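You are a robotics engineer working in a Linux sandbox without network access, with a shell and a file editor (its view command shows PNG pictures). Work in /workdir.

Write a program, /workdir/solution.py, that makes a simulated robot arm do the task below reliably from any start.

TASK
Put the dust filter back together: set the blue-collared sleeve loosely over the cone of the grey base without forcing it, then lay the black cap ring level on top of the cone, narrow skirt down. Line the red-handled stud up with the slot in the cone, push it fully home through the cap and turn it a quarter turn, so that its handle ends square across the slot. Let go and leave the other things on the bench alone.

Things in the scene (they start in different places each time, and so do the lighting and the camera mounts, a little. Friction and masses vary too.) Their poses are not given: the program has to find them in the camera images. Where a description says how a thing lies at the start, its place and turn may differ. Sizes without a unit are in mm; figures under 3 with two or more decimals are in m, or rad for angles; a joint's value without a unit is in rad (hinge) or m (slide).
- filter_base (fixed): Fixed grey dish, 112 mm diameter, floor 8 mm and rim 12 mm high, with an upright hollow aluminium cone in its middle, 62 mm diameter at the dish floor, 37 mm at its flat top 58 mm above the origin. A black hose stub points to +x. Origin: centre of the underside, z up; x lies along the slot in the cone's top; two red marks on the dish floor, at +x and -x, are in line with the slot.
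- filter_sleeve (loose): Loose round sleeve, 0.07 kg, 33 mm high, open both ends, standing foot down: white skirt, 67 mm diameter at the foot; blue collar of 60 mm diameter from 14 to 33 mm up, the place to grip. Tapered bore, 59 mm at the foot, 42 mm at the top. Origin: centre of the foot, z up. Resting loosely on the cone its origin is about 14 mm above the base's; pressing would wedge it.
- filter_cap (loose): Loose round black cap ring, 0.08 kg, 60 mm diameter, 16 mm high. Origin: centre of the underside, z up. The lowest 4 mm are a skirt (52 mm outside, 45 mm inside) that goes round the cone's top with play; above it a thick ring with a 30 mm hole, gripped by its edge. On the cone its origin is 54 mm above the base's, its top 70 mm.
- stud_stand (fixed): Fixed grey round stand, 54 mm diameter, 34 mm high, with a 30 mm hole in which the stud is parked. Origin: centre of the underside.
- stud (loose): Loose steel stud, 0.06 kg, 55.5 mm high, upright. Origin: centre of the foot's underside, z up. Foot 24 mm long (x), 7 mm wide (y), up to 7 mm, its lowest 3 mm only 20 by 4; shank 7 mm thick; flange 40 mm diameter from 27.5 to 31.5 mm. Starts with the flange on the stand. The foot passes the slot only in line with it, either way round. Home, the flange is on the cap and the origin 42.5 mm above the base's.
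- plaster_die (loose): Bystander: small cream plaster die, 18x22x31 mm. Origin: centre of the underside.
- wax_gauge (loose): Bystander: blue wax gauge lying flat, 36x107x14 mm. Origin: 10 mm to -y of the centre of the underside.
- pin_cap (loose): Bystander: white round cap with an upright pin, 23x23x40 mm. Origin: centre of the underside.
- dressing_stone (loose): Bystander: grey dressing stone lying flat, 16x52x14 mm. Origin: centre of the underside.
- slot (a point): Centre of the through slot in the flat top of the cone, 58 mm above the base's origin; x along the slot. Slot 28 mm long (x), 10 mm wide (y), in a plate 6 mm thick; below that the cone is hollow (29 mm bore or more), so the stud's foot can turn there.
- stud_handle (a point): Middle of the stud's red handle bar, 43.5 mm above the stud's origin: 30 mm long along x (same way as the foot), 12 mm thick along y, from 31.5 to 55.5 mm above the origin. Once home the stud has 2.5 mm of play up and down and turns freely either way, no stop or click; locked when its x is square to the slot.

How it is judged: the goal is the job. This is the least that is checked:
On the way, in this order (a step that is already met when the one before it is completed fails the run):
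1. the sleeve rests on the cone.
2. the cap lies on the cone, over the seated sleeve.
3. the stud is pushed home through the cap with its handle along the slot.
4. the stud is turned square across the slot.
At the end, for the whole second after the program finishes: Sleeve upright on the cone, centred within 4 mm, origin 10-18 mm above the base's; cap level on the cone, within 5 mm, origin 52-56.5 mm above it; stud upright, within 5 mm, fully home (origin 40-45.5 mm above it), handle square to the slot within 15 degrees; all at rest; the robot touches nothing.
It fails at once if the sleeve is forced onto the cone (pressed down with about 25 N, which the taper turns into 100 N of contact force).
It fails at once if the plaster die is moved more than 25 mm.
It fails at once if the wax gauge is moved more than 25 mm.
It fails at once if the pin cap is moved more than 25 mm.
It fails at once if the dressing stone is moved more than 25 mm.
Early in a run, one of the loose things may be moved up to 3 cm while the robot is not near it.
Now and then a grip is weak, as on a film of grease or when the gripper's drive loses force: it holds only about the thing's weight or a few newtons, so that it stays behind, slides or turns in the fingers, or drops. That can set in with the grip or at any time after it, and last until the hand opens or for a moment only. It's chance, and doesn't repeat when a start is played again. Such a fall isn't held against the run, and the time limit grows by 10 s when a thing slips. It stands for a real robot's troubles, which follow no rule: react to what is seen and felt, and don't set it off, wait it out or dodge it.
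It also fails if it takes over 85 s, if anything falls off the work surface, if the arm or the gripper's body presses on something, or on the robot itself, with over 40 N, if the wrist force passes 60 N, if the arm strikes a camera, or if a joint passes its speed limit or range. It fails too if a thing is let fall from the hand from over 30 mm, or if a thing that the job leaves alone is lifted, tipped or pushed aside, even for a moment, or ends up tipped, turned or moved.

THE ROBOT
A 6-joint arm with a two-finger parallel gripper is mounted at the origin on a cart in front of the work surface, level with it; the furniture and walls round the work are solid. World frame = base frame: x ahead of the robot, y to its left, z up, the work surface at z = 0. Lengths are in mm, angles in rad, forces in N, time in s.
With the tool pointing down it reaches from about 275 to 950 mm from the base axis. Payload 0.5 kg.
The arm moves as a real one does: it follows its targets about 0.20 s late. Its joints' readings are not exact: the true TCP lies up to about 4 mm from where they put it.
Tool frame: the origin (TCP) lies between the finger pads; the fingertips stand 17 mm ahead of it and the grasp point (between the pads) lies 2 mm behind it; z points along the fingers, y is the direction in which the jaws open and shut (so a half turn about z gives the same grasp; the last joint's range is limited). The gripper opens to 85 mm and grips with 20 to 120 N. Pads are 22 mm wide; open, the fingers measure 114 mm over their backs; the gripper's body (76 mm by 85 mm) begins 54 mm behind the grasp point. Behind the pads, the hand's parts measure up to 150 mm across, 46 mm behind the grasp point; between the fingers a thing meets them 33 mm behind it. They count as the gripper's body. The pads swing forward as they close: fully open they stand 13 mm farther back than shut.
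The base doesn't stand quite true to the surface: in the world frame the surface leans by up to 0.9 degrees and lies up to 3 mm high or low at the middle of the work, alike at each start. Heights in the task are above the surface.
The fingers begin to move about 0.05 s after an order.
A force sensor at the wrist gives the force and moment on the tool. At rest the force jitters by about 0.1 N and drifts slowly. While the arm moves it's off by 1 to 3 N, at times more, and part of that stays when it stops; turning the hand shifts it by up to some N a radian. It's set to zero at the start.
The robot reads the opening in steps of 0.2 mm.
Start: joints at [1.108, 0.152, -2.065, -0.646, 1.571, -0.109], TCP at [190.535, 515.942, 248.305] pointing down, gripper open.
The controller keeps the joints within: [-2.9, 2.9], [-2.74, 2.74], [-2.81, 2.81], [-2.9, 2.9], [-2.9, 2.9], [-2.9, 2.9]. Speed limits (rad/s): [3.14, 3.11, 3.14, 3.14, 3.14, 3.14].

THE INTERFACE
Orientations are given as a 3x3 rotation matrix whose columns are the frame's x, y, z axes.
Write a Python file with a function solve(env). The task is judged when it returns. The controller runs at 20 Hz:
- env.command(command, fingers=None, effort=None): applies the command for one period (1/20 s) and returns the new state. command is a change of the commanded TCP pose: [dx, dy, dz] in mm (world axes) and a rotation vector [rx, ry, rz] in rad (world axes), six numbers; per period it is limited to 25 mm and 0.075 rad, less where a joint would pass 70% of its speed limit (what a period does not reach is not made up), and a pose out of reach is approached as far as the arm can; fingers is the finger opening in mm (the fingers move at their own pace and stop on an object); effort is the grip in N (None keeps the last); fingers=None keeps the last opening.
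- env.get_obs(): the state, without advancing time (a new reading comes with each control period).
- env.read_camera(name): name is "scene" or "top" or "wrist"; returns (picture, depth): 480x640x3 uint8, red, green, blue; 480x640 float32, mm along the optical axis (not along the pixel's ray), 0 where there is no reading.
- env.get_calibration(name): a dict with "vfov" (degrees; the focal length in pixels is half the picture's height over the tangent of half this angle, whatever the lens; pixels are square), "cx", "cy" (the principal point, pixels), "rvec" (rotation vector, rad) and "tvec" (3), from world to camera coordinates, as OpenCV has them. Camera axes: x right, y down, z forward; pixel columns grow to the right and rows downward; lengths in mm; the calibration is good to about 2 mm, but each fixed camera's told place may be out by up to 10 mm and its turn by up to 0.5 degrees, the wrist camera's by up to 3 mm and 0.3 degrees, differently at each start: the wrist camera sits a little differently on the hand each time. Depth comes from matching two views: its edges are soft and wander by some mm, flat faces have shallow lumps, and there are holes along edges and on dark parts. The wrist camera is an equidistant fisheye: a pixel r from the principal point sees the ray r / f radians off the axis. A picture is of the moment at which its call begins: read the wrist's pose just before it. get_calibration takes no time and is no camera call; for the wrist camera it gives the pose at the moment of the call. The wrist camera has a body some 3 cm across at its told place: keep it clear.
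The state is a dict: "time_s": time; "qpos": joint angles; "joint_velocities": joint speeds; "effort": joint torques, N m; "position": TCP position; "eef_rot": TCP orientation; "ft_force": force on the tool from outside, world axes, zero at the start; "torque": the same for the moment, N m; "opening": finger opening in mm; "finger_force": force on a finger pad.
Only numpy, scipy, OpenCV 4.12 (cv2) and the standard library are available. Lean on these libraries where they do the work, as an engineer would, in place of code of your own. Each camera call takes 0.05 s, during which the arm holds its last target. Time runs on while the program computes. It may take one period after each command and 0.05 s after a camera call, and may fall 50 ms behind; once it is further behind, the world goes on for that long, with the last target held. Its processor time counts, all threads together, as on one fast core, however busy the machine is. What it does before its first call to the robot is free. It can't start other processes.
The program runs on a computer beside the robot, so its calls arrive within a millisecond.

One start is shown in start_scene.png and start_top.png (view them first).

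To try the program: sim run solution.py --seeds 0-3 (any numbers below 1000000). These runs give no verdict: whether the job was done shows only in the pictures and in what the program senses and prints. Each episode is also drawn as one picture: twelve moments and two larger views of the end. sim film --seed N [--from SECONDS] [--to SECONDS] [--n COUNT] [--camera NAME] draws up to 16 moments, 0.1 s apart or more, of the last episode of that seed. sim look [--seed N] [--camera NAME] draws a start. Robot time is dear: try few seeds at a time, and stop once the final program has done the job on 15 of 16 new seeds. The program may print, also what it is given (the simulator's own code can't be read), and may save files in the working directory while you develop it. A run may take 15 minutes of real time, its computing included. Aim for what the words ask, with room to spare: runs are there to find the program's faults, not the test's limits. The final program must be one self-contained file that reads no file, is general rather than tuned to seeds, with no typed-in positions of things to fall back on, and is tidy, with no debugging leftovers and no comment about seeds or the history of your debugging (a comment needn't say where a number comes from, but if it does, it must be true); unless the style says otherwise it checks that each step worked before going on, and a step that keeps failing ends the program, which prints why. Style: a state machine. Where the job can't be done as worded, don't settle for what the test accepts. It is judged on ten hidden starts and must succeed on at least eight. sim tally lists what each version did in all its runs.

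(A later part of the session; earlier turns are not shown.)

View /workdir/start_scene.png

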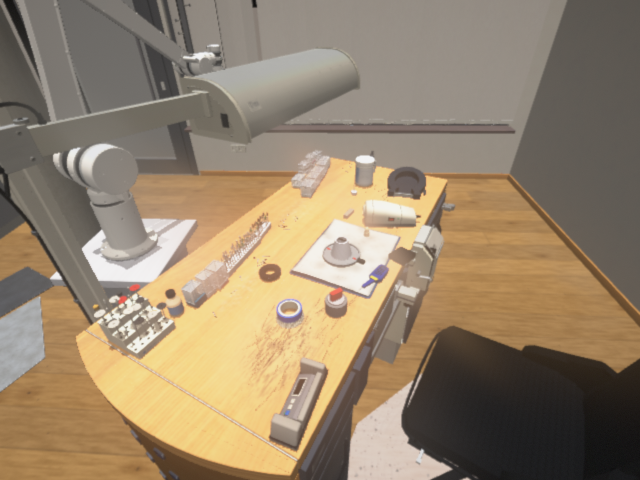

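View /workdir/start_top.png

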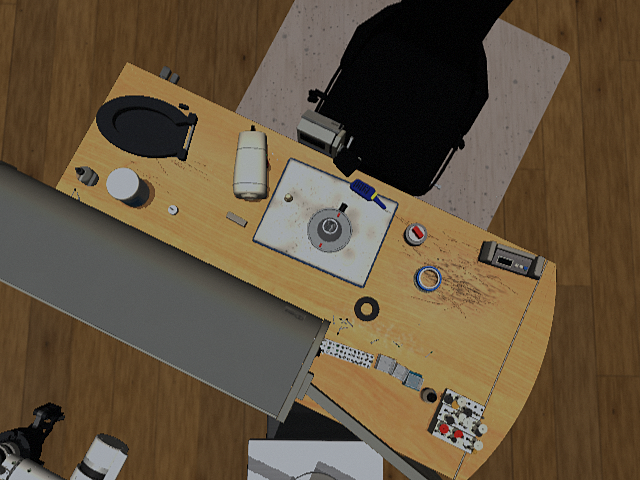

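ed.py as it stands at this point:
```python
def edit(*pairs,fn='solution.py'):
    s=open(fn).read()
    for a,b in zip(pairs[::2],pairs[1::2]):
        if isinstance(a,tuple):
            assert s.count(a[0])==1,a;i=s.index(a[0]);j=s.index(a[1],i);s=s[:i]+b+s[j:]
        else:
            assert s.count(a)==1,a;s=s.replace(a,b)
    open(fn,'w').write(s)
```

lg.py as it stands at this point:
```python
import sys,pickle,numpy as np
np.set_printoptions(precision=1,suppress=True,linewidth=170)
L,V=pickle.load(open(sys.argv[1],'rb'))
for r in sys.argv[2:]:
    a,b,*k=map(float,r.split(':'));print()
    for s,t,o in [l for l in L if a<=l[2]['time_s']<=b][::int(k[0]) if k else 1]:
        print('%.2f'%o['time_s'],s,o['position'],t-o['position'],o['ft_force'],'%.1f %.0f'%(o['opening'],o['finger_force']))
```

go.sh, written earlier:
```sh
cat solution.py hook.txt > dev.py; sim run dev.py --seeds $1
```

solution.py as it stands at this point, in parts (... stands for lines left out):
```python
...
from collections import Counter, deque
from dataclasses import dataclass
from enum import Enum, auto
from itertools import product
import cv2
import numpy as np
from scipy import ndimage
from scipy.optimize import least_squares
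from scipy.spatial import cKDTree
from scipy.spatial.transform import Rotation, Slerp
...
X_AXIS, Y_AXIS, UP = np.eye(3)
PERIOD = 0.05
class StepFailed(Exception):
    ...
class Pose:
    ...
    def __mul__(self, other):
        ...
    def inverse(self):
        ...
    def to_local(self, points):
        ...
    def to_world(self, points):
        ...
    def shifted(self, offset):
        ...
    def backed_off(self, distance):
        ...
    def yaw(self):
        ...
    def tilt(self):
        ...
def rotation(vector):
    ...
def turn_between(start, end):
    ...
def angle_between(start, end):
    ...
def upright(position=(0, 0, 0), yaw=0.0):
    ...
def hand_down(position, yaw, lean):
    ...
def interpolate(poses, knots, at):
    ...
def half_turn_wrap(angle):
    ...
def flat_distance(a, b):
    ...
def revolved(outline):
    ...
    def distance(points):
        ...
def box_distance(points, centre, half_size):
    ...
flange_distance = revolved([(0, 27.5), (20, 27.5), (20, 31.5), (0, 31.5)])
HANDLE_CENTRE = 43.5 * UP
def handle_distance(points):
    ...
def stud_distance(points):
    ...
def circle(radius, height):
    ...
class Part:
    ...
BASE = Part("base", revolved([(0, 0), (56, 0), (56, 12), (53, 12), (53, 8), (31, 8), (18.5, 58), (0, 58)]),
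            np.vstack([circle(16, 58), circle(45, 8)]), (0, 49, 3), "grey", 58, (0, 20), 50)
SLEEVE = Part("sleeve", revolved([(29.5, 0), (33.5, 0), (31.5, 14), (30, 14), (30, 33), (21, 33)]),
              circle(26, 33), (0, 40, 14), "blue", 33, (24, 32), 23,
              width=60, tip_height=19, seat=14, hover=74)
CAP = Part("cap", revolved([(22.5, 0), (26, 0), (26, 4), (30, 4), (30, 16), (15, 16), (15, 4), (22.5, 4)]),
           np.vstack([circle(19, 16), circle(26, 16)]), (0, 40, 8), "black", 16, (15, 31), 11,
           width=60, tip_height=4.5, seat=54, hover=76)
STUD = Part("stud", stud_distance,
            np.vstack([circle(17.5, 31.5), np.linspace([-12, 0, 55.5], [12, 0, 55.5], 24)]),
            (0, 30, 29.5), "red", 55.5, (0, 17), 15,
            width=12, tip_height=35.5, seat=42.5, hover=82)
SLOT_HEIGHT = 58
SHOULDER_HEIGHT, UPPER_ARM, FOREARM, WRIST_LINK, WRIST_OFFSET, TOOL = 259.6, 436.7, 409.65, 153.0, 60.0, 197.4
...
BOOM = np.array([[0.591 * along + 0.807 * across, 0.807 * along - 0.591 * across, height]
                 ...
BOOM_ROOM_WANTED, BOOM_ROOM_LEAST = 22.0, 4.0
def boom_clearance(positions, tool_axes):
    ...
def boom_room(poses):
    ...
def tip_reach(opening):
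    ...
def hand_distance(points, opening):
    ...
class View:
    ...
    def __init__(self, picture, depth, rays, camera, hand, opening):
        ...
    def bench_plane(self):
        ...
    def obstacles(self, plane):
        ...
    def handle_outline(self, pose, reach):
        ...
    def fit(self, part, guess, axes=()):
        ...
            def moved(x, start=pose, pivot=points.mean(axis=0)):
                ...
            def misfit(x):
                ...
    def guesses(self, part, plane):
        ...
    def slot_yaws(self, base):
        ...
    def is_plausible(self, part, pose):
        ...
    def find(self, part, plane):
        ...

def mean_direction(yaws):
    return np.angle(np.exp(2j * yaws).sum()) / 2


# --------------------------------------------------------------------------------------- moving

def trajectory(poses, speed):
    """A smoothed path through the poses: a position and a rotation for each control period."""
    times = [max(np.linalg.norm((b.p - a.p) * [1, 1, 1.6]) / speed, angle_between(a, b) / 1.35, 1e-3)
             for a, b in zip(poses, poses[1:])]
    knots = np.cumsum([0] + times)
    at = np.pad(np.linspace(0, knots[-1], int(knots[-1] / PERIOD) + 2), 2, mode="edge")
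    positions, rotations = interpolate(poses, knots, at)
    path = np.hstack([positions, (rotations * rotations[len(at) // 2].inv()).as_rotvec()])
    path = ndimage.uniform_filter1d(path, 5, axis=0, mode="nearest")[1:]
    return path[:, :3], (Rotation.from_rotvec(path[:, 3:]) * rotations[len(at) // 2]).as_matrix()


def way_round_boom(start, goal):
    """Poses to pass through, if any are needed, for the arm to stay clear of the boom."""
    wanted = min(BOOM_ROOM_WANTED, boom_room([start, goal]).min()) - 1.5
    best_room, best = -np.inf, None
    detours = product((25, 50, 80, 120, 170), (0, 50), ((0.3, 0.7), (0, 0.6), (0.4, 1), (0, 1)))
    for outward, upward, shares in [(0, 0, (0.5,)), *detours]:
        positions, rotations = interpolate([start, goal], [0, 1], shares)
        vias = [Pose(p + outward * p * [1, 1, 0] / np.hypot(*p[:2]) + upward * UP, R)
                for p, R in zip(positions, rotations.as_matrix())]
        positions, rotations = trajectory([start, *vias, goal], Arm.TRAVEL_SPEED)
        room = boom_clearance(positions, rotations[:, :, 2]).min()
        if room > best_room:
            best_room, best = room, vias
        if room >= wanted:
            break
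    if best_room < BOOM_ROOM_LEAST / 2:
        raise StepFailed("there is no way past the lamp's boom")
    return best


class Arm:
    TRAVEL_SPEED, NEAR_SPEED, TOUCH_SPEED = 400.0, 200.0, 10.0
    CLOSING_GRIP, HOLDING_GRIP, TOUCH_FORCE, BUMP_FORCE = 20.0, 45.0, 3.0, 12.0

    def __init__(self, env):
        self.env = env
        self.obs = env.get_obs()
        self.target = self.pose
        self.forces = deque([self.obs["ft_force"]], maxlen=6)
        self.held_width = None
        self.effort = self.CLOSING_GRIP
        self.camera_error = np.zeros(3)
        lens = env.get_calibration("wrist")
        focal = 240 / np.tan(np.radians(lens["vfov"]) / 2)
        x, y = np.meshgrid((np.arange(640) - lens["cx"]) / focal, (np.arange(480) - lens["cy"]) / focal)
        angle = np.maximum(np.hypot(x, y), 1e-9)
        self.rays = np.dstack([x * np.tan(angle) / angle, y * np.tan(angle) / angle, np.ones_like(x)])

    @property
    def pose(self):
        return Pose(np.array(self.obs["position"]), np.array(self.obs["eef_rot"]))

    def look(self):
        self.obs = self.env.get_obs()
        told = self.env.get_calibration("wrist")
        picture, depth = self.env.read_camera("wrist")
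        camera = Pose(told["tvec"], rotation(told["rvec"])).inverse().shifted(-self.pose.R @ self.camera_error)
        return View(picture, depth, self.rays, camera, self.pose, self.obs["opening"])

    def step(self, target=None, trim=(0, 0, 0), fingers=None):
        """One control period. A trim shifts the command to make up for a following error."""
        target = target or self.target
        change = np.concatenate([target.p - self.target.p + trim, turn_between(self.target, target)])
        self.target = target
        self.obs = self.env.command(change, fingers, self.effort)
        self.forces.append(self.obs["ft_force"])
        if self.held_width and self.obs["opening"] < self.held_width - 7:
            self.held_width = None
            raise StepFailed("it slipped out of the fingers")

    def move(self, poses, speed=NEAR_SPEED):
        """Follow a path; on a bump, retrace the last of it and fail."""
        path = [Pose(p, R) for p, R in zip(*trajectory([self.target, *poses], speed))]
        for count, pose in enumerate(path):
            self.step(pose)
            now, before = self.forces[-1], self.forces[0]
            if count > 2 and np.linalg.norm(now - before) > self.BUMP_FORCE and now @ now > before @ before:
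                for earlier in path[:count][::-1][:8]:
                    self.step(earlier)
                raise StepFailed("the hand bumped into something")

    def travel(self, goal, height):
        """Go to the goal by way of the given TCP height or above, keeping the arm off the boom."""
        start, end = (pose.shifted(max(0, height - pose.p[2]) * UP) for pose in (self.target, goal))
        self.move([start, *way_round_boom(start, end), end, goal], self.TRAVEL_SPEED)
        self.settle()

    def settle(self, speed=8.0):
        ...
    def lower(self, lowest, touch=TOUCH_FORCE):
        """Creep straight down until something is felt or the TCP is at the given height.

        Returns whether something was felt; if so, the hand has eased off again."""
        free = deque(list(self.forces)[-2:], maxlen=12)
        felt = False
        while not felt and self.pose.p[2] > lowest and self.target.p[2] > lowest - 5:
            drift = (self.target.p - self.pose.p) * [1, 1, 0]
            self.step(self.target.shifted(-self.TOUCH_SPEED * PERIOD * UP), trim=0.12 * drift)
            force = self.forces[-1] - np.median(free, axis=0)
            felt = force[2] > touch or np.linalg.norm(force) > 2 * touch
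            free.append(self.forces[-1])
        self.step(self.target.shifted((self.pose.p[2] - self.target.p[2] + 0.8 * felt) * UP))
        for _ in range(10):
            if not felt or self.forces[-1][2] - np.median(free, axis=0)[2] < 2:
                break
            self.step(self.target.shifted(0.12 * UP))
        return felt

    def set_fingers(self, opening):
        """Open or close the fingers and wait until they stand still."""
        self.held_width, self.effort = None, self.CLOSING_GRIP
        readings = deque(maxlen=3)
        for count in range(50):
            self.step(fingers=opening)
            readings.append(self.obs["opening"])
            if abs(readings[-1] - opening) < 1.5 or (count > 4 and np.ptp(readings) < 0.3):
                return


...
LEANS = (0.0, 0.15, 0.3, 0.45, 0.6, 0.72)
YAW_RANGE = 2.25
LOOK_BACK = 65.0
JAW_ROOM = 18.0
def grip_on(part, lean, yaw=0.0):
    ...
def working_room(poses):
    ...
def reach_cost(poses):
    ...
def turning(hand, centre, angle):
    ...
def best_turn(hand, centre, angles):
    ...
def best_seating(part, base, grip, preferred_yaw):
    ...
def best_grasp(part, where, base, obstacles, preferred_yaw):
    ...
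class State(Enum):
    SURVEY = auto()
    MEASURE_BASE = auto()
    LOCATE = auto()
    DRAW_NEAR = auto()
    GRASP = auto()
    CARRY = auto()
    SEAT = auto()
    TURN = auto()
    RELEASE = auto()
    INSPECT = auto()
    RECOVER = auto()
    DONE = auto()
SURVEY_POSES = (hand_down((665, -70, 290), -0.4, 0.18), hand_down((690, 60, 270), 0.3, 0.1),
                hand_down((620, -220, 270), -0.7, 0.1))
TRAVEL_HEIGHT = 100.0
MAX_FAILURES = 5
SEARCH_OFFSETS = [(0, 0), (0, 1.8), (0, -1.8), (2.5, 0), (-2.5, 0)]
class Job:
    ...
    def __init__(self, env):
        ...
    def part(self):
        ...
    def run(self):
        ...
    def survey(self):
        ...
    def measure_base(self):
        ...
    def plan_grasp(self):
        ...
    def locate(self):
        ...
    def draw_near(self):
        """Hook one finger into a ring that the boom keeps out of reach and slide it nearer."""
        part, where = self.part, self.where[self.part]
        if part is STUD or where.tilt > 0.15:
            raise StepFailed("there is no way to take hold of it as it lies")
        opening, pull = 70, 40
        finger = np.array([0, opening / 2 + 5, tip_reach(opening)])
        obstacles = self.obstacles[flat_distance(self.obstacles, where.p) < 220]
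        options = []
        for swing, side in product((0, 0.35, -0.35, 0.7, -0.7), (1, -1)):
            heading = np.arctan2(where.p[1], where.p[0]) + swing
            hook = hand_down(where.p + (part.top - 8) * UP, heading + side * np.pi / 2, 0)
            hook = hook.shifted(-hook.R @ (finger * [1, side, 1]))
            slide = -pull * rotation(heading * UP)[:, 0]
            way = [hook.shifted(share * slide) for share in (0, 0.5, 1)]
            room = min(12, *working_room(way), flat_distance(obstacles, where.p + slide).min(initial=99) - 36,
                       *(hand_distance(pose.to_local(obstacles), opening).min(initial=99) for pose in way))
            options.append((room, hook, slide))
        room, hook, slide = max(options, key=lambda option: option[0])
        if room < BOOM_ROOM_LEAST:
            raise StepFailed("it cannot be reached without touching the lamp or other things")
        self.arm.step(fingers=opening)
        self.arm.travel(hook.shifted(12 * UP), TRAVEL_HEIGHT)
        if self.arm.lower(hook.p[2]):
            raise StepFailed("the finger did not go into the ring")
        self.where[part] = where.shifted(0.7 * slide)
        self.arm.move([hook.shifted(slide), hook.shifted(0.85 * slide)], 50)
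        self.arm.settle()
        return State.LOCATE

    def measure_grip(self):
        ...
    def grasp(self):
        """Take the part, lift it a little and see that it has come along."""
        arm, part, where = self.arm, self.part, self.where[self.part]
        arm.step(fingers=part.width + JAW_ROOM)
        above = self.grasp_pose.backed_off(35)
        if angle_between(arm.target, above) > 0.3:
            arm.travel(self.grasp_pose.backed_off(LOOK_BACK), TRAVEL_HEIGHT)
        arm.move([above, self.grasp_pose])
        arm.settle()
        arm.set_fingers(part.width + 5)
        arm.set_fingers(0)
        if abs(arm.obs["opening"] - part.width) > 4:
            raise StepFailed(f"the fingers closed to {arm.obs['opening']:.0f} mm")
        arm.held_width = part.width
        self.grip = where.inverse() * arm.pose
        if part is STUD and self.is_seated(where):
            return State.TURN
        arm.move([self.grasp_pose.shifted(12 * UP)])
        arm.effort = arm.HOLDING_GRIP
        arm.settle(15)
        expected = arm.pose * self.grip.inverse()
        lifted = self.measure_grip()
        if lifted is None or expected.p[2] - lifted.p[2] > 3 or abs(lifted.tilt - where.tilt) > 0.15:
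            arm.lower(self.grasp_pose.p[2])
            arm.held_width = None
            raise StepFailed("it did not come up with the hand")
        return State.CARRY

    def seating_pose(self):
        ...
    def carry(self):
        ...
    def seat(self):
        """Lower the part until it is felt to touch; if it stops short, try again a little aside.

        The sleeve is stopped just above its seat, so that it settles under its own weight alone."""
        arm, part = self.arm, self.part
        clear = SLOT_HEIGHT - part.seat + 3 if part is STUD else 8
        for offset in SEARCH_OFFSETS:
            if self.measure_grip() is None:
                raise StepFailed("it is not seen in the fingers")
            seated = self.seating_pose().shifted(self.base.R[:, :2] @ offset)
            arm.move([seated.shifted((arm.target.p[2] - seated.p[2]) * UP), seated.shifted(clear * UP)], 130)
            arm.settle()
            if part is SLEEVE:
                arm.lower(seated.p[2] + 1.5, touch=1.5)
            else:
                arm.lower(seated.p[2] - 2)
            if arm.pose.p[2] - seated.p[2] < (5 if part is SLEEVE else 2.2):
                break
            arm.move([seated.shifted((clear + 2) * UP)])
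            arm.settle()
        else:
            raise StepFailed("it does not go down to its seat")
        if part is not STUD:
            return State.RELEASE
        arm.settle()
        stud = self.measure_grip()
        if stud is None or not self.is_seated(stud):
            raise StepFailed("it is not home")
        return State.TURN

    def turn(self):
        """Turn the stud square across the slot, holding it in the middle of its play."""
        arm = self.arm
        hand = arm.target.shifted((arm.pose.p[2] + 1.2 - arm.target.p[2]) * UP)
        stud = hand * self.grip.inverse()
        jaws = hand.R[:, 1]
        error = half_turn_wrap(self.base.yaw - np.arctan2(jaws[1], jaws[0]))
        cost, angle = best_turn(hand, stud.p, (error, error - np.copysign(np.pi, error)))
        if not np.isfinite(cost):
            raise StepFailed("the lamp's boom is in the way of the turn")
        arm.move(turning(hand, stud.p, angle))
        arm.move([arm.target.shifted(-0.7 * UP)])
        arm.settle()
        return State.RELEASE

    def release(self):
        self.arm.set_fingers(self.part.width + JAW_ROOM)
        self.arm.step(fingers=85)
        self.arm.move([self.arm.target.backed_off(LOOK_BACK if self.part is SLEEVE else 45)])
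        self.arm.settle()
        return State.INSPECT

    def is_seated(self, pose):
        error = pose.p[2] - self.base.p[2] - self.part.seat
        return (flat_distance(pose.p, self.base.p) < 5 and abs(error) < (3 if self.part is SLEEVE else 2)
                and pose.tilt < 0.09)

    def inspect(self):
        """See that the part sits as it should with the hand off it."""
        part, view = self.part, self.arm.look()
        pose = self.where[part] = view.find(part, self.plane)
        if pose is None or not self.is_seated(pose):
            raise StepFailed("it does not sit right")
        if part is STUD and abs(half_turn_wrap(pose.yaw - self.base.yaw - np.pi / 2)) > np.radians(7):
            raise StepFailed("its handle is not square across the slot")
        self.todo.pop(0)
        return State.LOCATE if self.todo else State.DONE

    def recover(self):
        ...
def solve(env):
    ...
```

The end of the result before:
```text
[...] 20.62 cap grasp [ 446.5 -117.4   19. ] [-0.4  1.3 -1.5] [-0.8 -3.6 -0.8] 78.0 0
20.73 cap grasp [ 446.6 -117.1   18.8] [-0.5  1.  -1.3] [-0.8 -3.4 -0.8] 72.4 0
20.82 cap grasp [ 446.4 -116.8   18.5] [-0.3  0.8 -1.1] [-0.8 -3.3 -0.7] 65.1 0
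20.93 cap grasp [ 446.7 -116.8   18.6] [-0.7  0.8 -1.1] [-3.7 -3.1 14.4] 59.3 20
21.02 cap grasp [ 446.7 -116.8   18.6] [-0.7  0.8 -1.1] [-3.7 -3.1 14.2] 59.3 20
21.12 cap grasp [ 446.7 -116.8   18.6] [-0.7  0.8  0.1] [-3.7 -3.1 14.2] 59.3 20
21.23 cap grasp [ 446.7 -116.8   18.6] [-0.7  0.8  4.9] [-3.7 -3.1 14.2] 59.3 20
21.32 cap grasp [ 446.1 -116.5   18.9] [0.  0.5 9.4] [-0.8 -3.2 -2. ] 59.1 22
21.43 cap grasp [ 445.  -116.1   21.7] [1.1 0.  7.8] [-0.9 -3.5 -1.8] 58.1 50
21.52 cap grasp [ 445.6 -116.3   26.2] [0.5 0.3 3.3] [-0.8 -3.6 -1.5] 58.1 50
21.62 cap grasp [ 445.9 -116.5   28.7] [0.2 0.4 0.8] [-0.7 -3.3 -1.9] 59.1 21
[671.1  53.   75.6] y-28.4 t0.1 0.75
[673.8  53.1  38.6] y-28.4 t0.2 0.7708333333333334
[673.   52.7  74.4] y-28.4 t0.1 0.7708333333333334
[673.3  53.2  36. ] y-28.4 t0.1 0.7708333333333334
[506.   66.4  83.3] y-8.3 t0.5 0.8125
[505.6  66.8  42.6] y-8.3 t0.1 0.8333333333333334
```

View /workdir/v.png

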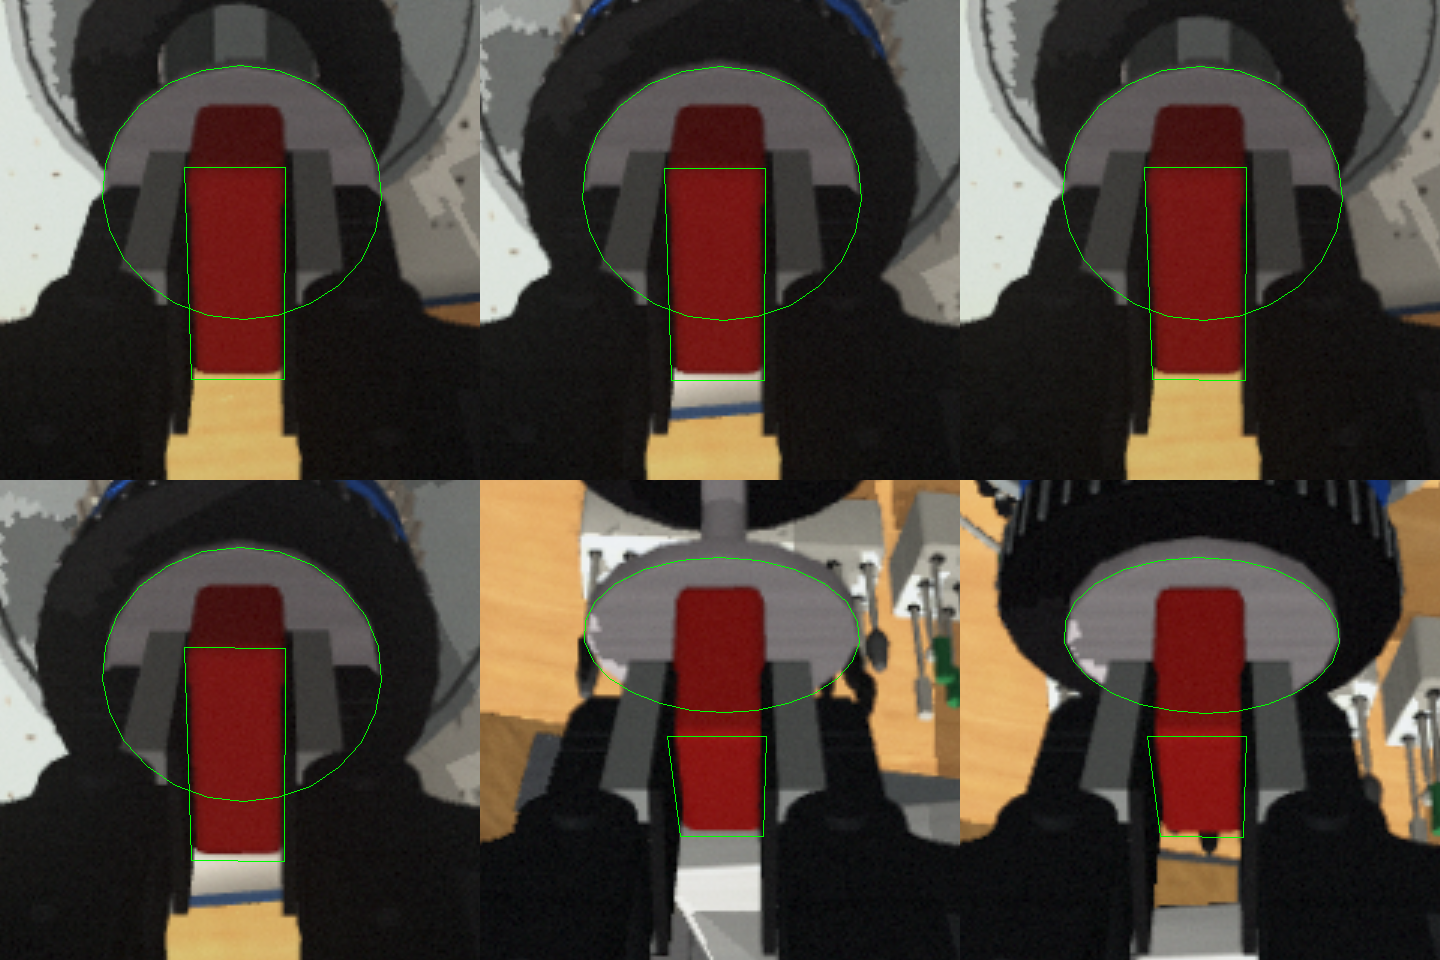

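```bash
cd /workdir; python - <<'E'
from ed import edit
edit(("        for _ in range(10):\n            if not felt","        return felt"),"",
"        self.effort = self.CLOSING_GRIP\n        self.camera","        self.effort = self.CLOSING_GRIP\n        self.trim = np.zeros(3)\n        self.camera",
"        self.target = target\n","        self.target, self.trim = target, self.trim + trim\n",
"        start, end = (pose.shifted","        self.step(trim=-self.trim)\n        start, end = (pose.shifted",
"def move(self, poses, speed=NEAR_SPEED):","def move(self, poses, speed=NEAR_SPEED, spin=SPIN, bump=BUMP_FORCE):",
"*poses], speed))]","*poses], speed, spin))]",
"> self.BUMP_FORCE and","> bump and",
"def trajectory(poses, speed):","def trajectory(poses, speed, spin):",
"angle_between(a, b) / 1.35","angle_between(a, b) / spin",
"Arm.TRAVEL_SPEED)","Arm.TRAVEL_SPEED, Arm.SPIN)",
"TRAVEL_SPEED, NEAR_SPEED, TOUCH_SPEED = 400.0, 200.0, 10.0","TRAVEL_SPEED, NEAR_SPEED, TOUCH_SPEED, SPIN = 400.0, 200.0, 10.0, 1.35",
"    def look(self):",'''    @property
    def grip_is_weak(self):
        return self.obs["finger_force"] < 0.7 * self.effort

    def look(self):''',
'''            raise StepFailed("it did not come up with the hand")''','''            raise StepFailed("the grip does not hold it firmly")''',
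"        if lifted is None or expected.p[2] - lifted.p[2] > 3 or abs(lifted.tilt - where.tilt) > 0.15:","        arm.step()\n        if (arm.grip_is_weak or lifted is None or expected.p[2] - lifted.p[2] > 3\n                or abs(lifted.tilt - where.tilt) > 0.15):",
"        arm.settle()\n        stud = self.measure_grip()","        stud = self.measure_grip()",
"hand = arm.target.shifted((arm.pose.p[2] + 1.2 - arm.target.p[2]) * UP)","hand = arm.target.shifted(0.4 * UP)",
"        arm.move(turning(hand, stud.p, angle))\n","        arm.held_width = None  # a stud that has begun to turn must not be lifted, whatever goes wrong\n        arm.move(turning(hand, stud.p, angle), spin=0.6, bump=22)\n",
"        arm.move([arm.target.shifted(-0.7 * UP)])\n        arm.settle()\n","        arm.settle()\n",
)
edit("o['finger_force']<15 and","o['finger_force']<(15 if n=='grasp' else 35) and",fn='hook.txt')
E
cat > sm.py <<'E'
import sys,re
for blk in re.split(r'(?m)^(?=seed \d+:)',open(sys.argv[1]).read()):
    if not blk.strip(): continue
    Ls=[l for l in blk.splitlines() if 'drawn' not in l]
    rooms=[int(x) for x in re.findall(r'room (-?\d+)',blk)]
    dF=lambda k:re.findall(k+r'.*dF ([\d.]+)',blk)
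    print(Ls[0],re.findall(r'\{.*\}',blk)[:1],re.findall(r'd/r_\d+.pkl',blk),'room',min(rooms,default=0),'sleeveF',dF('sleeve seat'),'turnF',dF('stud turn'))
    print('      ',' / '.join(re.findall(r'inspect (\[.*?\])',blk)),re.findall(r'stud inspect.*(yaw.*)',blk))
    for l in Ls[4:]:
        if 'WEAK' in l or 'draw_near' in l or not re.match(r'\s+\d+\.\d ',l): print(l)
E
sh go.sh 6-17 > o1.txt; python sm.py o1.txt
```

```text
seed 6: ran (41.19 s, 0.29 s of it while the program computed) ["{'wrist_N': 11.24, 'joint_speed': 0.3}"] ['d/r_19878836.pkl'] room 19 sleeveF ['2.0'] turnF ['10.6']
       [ 0.3  0.1 14.1] / [ 0.6  0.3 54.4] / [ 0.8 -1.7 43. ] ['yaw 90.1 tilt 0.0']
    The filter is assembled and locked.
seed 7: ran (41.58 s, 0.38 s of it while the program computed) ["{'wrist_N': 14.72, 'joint_speed': 0.53}"] ['d/r_19878911.pkl'] room 18 sleeveF ['0.8'] turnF ['8.8']
       [-0.3 -0.3 12.3] / [ 0.2  0.3 53.7] / [ 0.4 -1.2 42.8] ['yaw 89.6 tilt 0.0']
    The filter is assembled and locked.
seed 8: ran (40.18 s, 0.33 s of it while the program computed) ["{'wrist_N': 14.0, 'joint_speed': 0.34}"] ['d/r_19878872.pkl'] room 23 sleeveF ['0.8'] turnF ['11.1']
       [ 0.1  0.1 12.4] / [ 0.3 -0.1 54.1] / [-0.1  0.1 43.2] ['yaw -88.6 tilt 0.0']
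     21.2 cap grasp inhand [ 9.2 -0.6 21.7] yaw -16.5 tilt 25.3 w 57.9 ff 49 WEAK 5 [(20.56, 10, 60), (20.61, 9, 60), (20.66, 9, 60), (20.76, 8, 60)] | dF 16.1 room 32
    The filter is assembled and locked.
seed 9: ran (38.97 s, 0.32 s of it while the program computed) ["{'wrist_N': 13.19, 'joint_speed': 0.42}"] ['d/r_19878831.pkl'] room 22 sleeveF ['2.4'] turnF ['8.6']
       [ 0.4  0.3 13.6] / [-0.6  0.4 54. ] / [-1.3 -1.8 42.5] ['yaw -91.0 tilt 0.0']
    The filter is assembled and locked.
seed 10: ran (39.87 s, 0.32 s of it while the program computed) ["{'wrist_N': 16.05, 'joint_speed': 0.51}"] ['d/r_20008357.pkl'] room 18 sleeveF ['1.2'] turnF ['6.1']
       [-0.2  0.1 13.6] / [ 0.4  0.5 54.1] / [-1.4  1.2 42.5] ['yaw 90.1 tilt 0.0']
    The filter is assembled and locked.
seed 11: ran (40.33 s, 0.28 s of it while the program computed) ["{'wrist_N': 13.86, 'joint_speed': 0.44}"] ['d/r_20014238.pkl'] room 16 sleeveF ['0.8'] turnF ['10.6']
       [-0.4 -0.1 12.1] / [-0.3 -0.8 53.8] / [-2.2  1.8 42.4] ['yaw 90.6 tilt 0.0']
    The filter is assembled and locked.
seed 12: ran (41.62 s, 0.37 s of it while the program computed) ["{'wrist_N': 16.4, 'joint_speed': 0.42}"] ['d/r_20025600.pkl'] room 22 sleeveF ['1.2'] turnF ['8.4']
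       [-0.8  0.1 13.5] / [ 0.8  0.2 53.1] / [ 0.3  1.3 42.1] ['yaw 89.8 tilt 0.0']
    The filter is assembled and locked.
seed 13: ran (44.09 s, 0.34 s of it while the program computed) ["{'wrist_N': 12.47, 'joint_speed': 0.35}"] ['d/r_20035116.pkl'] room 21 sleeveF ['1.0'] turnF ['12.4']
       [-0.1 -0.1 12.8] / [ 0.7  0.3 53.8] / [ 3.1 -1.6 42.7] ['yaw 89.3 tilt 0.0']
     20.3 cap grasp inhand [ 7.5  0.3 19.9] yaw -16.5 tilt 25.6 w 47.0 ff 0 WEAK 10 [(19.57, 15, 59), (19.88, 4, 60), (19.93, 2, 60), (20.27, 0, 47)] | dF 13.1 room 32
    cap, GRASP: it slipped out of the fingers
    The filter is assembled and locked.
seed 14: ran (39.13 s, 0.33 s of it while the program computed) ["{'wrist_N': 14.74, 'joint_speed': 0.51}"] ['d/r_20136278.pkl'] room 11 sleeveF ['2.2'] turnF ['8.4']
       [-0.3  0.3 13.4] / [-0.3  0.1 54.1] / [-0.7 -1.5 42.5] ['yaw -88.7 tilt 0.0']
    The filter is assembled and locked.
seed 15: ran (47.07 s, 0.27 s of it while the program computed) ["{'wrist_N': 10.13, 'joint_speed': 0.47}"] ['d/r_20156742.pkl'] room 13 sleeveF ['4.0'] turnF ['5.5']
       [ 0.4 -0.2 13.3] / [-0.6 -0.1 54. ] / [-0.8  1.2 42.5] ['yaw 88.8 tilt 0.0']
     23.7 cap draw_near  | dF 3.7 room 13
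    The filter is assembled and locked.
seed 16: ran (44.46 s, 0.31 s of it while the program computed) ["{'wrist_N': 16.67, 'joint_speed': 0.46}"] ['d/r_20161369.pkl'] room 19 sleeveF ['0.9'] turnF ['7.7']
       [ 0.2  0.3 13.1] / [-0.1  0.8 53.8] / [-1.1  0.2 42.5] ['yaw 90.2 tilt 0.0']
     20.0 cap grasp inhand [ 7.5  0.4 19.9] yaw -32.6 tilt 25.6 w 49.6 ff 2 WEAK 9 [(19.59, 6, 60), (19.64, 6, 60), (19.69, 5, 61), (19.99, 2, 50)] | dF 17.4 room 32
    cap, GRASP: it slipped out of the fingers
     26.3 cap carry  WEAK 1 [(25.39, 17, 59), (25.39, 17, 59)] | dF 2.0 room 24
    The filter is assembled and locked.
seed 17: ran (40.11 s, 0.26 s of it while the program computed) ["{'wrist_N': 12.48, 'joint_speed': 0.41}"] ['d/r_20216448.pkl'] room 27 sleeveF ['1.5'] turnF ['6.6']
       [ 0.8 -0.  13. ] / [-0.8  0.1 54. ] / [-0.   0.5 42.5] ['yaw 90.1 tilt 0.0']
    The filter is assembled and locked.
12 run
```

```bash
cd /workdir; grep -A32 '^seed 13:' o1.txt | tail -12;grep -A16 '^seed 15:' o1.txt | tail -6; python lg.py d/r_20035116.pkl 37.4:42.2:3; sim film --seed 15 --from 17 --to 28 --n 12 --camera wrist
```

```text
     29.4 cap inspect [ 0.7  0.3 53.8] yaw 16.4 tilt 0.0
     31.0 stud locate [676.2 -70.2   3.9] yaw 16.6 tilt 0.0 grasp [683.4 -68.   59.8] yaw 16.6 tilt 25.8 | dF 2.3 room 39
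     33.4 stud grasp inhand [17.  -1.1 55.1] yaw 0.0 tilt 25.5 w 10.5 ff 50 | dF 7.8 room 38
     35.2 stud carry  | dF 2.8 room 44
     38.3 stud seat inhand [16.2 -1.  55.3] yaw 0.0 tilt 24.4 w 10.5 ff 51 at [ 0.  -0.6 42.2] | dF 10.9 room 32
     41.5 stud turn  | dF 12.4 room 32
     42.6 stud release  | dF 9.3 room 57
     42.6 stud inspect [ 3.1 -1.6 42.7] yaw 89.3 tilt 0.0
    The filter is assembled and locked.
seed 14: ran (39.13 s, 0.33 s of it while the program computed)
  peaks (forces smoothed over 0.04 s; joint_speed as a share of its limit): {'wrist_N': 14.74, 'joint_speed': 0.51}
  printed:
     16.9 sleeve inspect [ 0.4 -0.2 13.3] yaw 31.2 tilt 0.0
     18.7 cap locate [ 610.6 -287.2   -3.4] yaw 0.0 tilt 0.0 grasp None | dF 1.8 room 27
     23.7 cap draw_near  | dF 3.7 room 13
     25.5 cap locate [ 584.9 -276.    -2.7] yaw 0.0 tilt 0.0 grasp [ 585.2 -275.9   15.4] yaw 30.0 tilt 8.6 | dF 1.5 room 24
     27.9 cap grasp inhand [ 2.7  0.1 20.1] yaw 30.2 tilt 7.8 w 58.1 ff 48 | dF 12.0 room 14
     29.9 cap carry  | dF 2.3 room 21

37.41 stud seat [549.7 122.5 106.6] [ 0.1 -0.3 -2.6] [ 4.4  1.7 -0.7] 10.5 50
37.56 stud seat [549.7 122.5 105.1] [ 0.1 -0.2 -2.6] [ 4.5  2.2 -0.7] 10.5 50
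37.71 stud seat [549.8 121.9 103.6] [-0.1  0.3 -2.6] [ 4.4  1.8 -0.8] 10.5 50
37.86 stud seat [549.9 121.6 102.1] [-0.2  0.7 -2.6] [ 4.3  1.6 -0.7] 10.5 50
38.01 stud seat [549.9 121.5 100.6] [-0.2  0.7 -2.6] [ 4.5  1.9 -0.7] 10.5 50
38.16 stud seat [549.9 121.5  99.1] [-0.2  0.7 -2.6] [ 4.6  1.7 -0.9] 10.5 50
38.36 stud turn [550.2 121.6  98.7] [-0.4  0.7  1. ] [2.  1.2 8.7] 10.5 51
38.51 stud turn [550.2 121.5  98.7] [-0.3  1.3  1.2] [3.7 3.2 9.2] 10.5 51
38.66 stud turn [549.7 121.2  99. ] [0.5 2.3 1. ] [6.7 7.1 1.5] 10.5 51
38.81 stud turn [549.2 121.8  99.3] [1.1 2.5 0.7] [ 6.9  7.4 -0.9] 10.5 50
38.96 stud turn [549.2 122.6  99.2] [1.2 2.5 0.7] [5.7 7.4 0.7] 10.5 50
39.11 stud turn [549.1 123.4  99.2] [1.3 2.5 0.8] [4.9 7.9 1.2] 10.5 50
39.26 stud turn [549.  124.2  99.1] [1.3 2.5 0.8] [3.5 7.8 1.9] 10.5 51
39.41 stud turn [548.9 125.   99.1] [1.4 2.5 0.9] [3.8 7.8 1.5] 10.5 51
39.56 stud turn [548.5 125.8  99.2] [1.6 2.5 0.8] [ 4.1  8.2 -0.8] 10.5 50
39.71 stud turn [549.7 126.2  99.8] [0.1 2.8 0.2] [ 3.1  6.3 -1.3] 10.5 50
39.86 stud turn [550.8 126.6 100.2] [-1.4  3.1 -0.2] [ 3.   5.4 -0.4] 10.5 50
40.01 stud turn [550.5 127.2  99.4] [-1.5  3.2  0.6] [ 3.5  5.5 -0.2] 10.5 50
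40.16 stud turn [550.7 128.   98.9] [-2.1  3.1  1.1] [ 0.5  5.6 11.3] 10.5 52
40.31 stud turn [550.8 128.5  98.9] [-2.7  3.2  1. ] [1.5 4.8 9.7] 10.5 51
40.46 stud turn [550.5 129.   99. ] [-3.   3.3  1. ] [1.4 4.3 9.1] 10.5 51
40.61 stud turn [550.  129.5  99. ] [-3.1  3.3  1. ] [1.6 4.1 8.6] 10.5 51
40.76 stud turn [549.5 129.9  99. ] [-3.2  3.3  0.9] [1.3 4.  8.2] 10.5 51
40.91 stud turn [548.9 130.3  99.1] [-3.3  3.3  0.9] [1.6 3.4 8.5] 10.5 51
41.06 stud turn [548.3 130.6  99.1] [-3.3  3.3  0.9] [1.3 3.1 8.2] 10.5 51
41.21 stud turn [547.6 130.9  99.1] [-2.7  3.1  0.9] [1.2 2.6 8.1] 10.5 51
41.36 stud turn [547.2 131.   99.1] [-2.4  3.   0.9] [0.8 2.7 8.1] 10.5 51
41.51 stud turn [547.2 131.1  99.1] [-2.3  2.9  0.9] [0.9 2.8 8. ] 10.5 51
41.66 stud release [545.5 130.7  98. ] [-0.6  3.3  2. ] [ 0.9  1.1 -0.3] 23.9 0
41.81 stud release [544.6 131.9  98.1] [0.4 2.7 3.1] [ 0.7  1.3 -0.2] 36.0 0
41.96 stud release [544.1 133.5 100.4] [ 2.3  5.8 11.2] [ 1.2  1.5 -0.2] 58.1 0
42.11 stud release [543.  137.1 107.7] [ 5.7 10.1 21.4] [ 0.4  1.5 -1.1] 79.0 0
picture: /workdir/pics/part_1_15.png
```

View /workdir/pics/part_1_15.png

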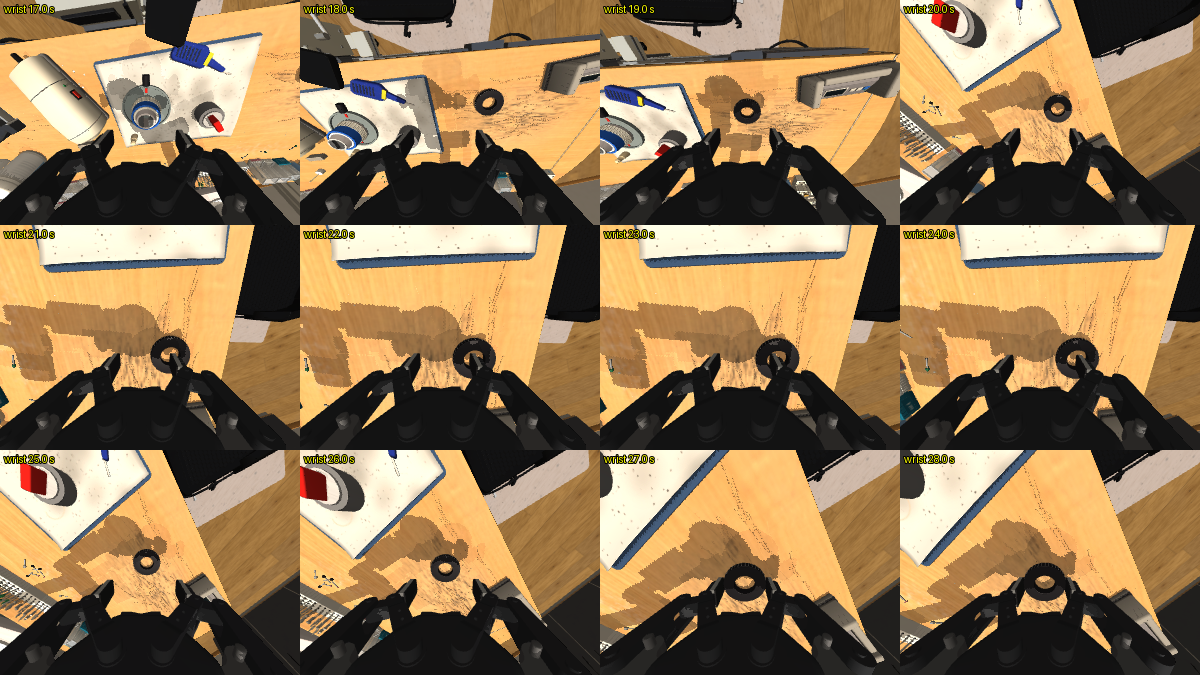

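```bash
cd /workdir; python - <<'E'
from ed import edit
edit("    def set_fingers(self",'''    def close_in(self):
        """Trim out the following error that friction has left."""
        for _ in range(20):
            error = self.target.p - self.pose.p
            if np.linalg.norm(error) < 0.8:
                return
            self.step(trim=0.1 * error)

    def set_fingers(self''',
'''        self.arm.move([hook.shifted(slide), hook.shifted(0.85 * slide)], 50)
        self.arm.settle()
''','''        self.arm.move([hook.shifted(slide), hook.shifted(0.85 * slide)], 50)
        self.arm.move([self.arm.target.shifted(25 * UP)])
        self.arm.settle(40)
''',
"if part is STUD and self.is_seated(where):","if part is STUD and self.is_through_slot(where):",
("            if part is SLEEVE:\n                arm.lower","    def release"),'''            if part is SLEEVE:
                arm.lower(seated.p[2] + 1.5, touch=1.5)
            elif arm.lower(seated.p[2] - 2) and 1.5 < arm.pose.p[2] - seated.p[2] < 11:
                arm.lower(seated.p[2] - 2)
            pose = self.measure_grip() or arm.pose * self.grip.inverse()
            if self.height_above_seat(pose) < (5 if part is SLEEVE else 2):
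                if part is not STUD:
                    return State.RELEASE
                self.base = self.base.shifted(self.base.R[:, :2] @ offset)
                return State.TURN
            arm.move([seated.shifted((clear + 2) * UP)], 25, bump=8)
            arm.settle()
        raise StepFailed("it does not go down to its seat")

    def turn(self):
        """Turn the stud square across the slot, holding it on the cone's axis in the middle of its play."""
        arm = self.arm
        arm.held_width = None  # from here on the stud must not be lifted, whatever goes wrong
        stud = arm.target * self.grip.inverse()
        lift = np.clip(1.2 - self.height_above_seat(stud), 0.4, 1.2)
        hand = arm.target.shifted((self.base.p - stud.p) * [1, 1, 0] + lift * UP)
        error = half_turn_wrap(self.base.yaw + np.pi / 2 - stud.yaw)
        cost, angle = best_turn(hand, self.base.p, (error, error - np.copysign(np.pi, error)))
        if not np.isfinite(cost):
            raise StepFailed("the lamp's boom is in the way of the turn")
        arm.settle()
        arm.move(turning(hand, self.base.p, angle), spin=0.6, bump=22)
        arm.settle()
        arm.close_in()
        return State.RELEASE

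''',
("    def is_seated","    def inspect"),'''    def height_above_seat(self, pose):
        return pose.p[2] - self.base.p[2] - self.part.seat

    def is_through_slot(self, stud):
        return flat_distance(stud.p, self.base.p) < 12 and self.height_above_seat(stud) < 3.5

    def is_seated(self, pose):
        return (flat_distance(pose.p, self.base.p) < (4.5 if self.part is CAP else 3.5) and pose.tilt < 0.09
                and abs(self.height_above_seat(pose)) < (3.5 if self.part is SLEEVE else 2))

''')
E
cat > inj.txt <<'E'

_cmd=_Env.command
def _c(s,c,f,e):
    j=s.job
    if s.state==PART+' carry' and not hasattr(s,'done') and flat_distance(j.arm.pose.p,j.base.p)<DIST:
        s.done=1;s.hold=3;print('INJECT',j.arm.obs['time_s'],j.arm.pose.p)
    if getattr(s,'hold',-1)>=0:
        f=j.part.width+6 if s.hold else 0;s.hold-=1
    return _cmd(s,c,f,e)
_Env.command=_c
E
cat > gi.sh <<'E'
(cat solution.py hook.txt inj.txt; echo "PART='$2';DIST=$3") > devi.py; sim run devi.py --seeds $1
E
sh gi.sh 13-13 stud 120
```

```text
seed 13: ran (52.03 s, 0.53 s of it while the program computed)
  peaks (forces smoothed over 0.04 s; joint_speed as a share of its limit): {'wrist_N': 12.81, 'joint_speed': 0.35}
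  printed:
    d/r_20427733.pkl
      2.8 sleeve survey  | dF 5.2 room 28
      7.0 sleeve measure_base [542.1 125.6  -0.5] yaw -16.4 tilt 0.0 cam [1.  1.3 0. ] | dF 3.8 room 26
      8.6 sleeve locate [ 522.2 -188.    -2.1] yaw 0.0 tilt 0.0 grasp [ 522.8 -188.3   31.6] yaw -30.0 tilt 17.2 | dF 1.7 room 24
     11.0 sleeve grasp inhand [ 8.9 -0.3 34.6] yaw -31.1 tilt 17.0 w 58.3 ff 48 | dF 10.9 room 56
     12.8 sleeve carry  WEAK 16 [(12.07, 19, 59), (12.12, 15, 60), (12.17, 14, 60), (12.82, 14, 60)] | dF 2.6 room 22
     15.0 sleeve seat inhand [ 8.8 -0.2 34.2] yaw -31.2 tilt 17.5 w 59.9 ff 14 at [-0.2  0.4 14.7] WEAK 43 [(12.92, 14, 60), (12.97, 14, 60), (13.02, 14, 60), (15.02, 14, 60)] | dF 1.1 room 21
     16.4 sleeve release  | dF 1.5 room 21
     16.4 sleeve inspect [-0.1 -0.6 12.8] yaw 16.4 tilt 0.0
     18.1 cap locate [ 434.  -178.7   -0.6] yaw 0.0 tilt 0.0 grasp [ 435.3 -179.    19.5] yaw -15.0 tilt 25.8 | dF 2.3 room 23
     20.5 cap grasp inhand [ 7.7 -0.3 20.7] yaw -16.5 tilt 25.5 w 57.9 ff 48 | dF 14.0 room 31
     22.5 cap carry  | dF 2.2 room 25
     24.4 cap seat inhand [ 7.5 -0.1 20.7] yaw -16.5 tilt 25.3 w 57.9 ff 49 at [ 0.1  0.5 53.5] | dF 11.6 room 26
     25.6 cap release  | dF 11.4 room 25
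     25.6 cap inspect [ 0.5  0.1 53.8] yaw 16.4 tilt 0.0
     27.1 stud locate [676.1 -70.2   3.9] yaw 16.6 tilt 0.0 grasp [683.3 -68.1  59.8] yaw 16.6 tilt 25.8 | dF 2.3 room 39
     31.1 stud grasp inhand [17.  -0.7 55. ] yaw 0.0 tilt 25.4 w 11.7 ff 10 WEAK 38 [(29.25, 12, 12), (29.3, 10, 12), (29.35, 10, 12), (31.15, 10, 12)] | dF 8.0 room 38
    stud, GRASP: the grip does not hold it firmly
     31.4 stud recover  | dF 0.9 room 38
     32.5 stud locate [674.6 -70.4   3.9] yaw 16.6 tilt 0.0 grasp [681.8 -68.3  59.8] yaw 16.6 tilt 25.8 | dF 1.6 room 38
     34.9 stud grasp inhand [17.5 -0.4 55.3] yaw 0.0 tilt 26.0 w 10.5 ff 50 | dF 7.5 room 39
    INJECT 35.875 [604.5  45.4 146.3]
     36.2 stud carry  WEAK 5 [(35.98, 0, 16), (36.02, 0, 18), (36.08, 0, 18), (36.17, 0, 5)] | dF 5.1 room 44
    stud, CARRY: it slipped out of the fingers
     36.5 stud recover  | dF 0.7 room 47
     41.4 stud survey  | dF 3.7 room 47
    stud, SURVEY: cannot find the stud
     41.5 stud recover  | dF 0.0 room 127
     46.0 stud survey  | dF 3.1 room 106
    stud, SURVEY: cannot find the stud
     46.1 stud recover  | dF 0.0 room 127
     50.7 stud survey  | dF 3.4 room 106
    stud, SURVEY: cannot find the stud
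    Giving up: the steps for the stud failed 5 times.
seed 13 drawn, picture: /workdir/pics/film_44_13.png
1 run
```

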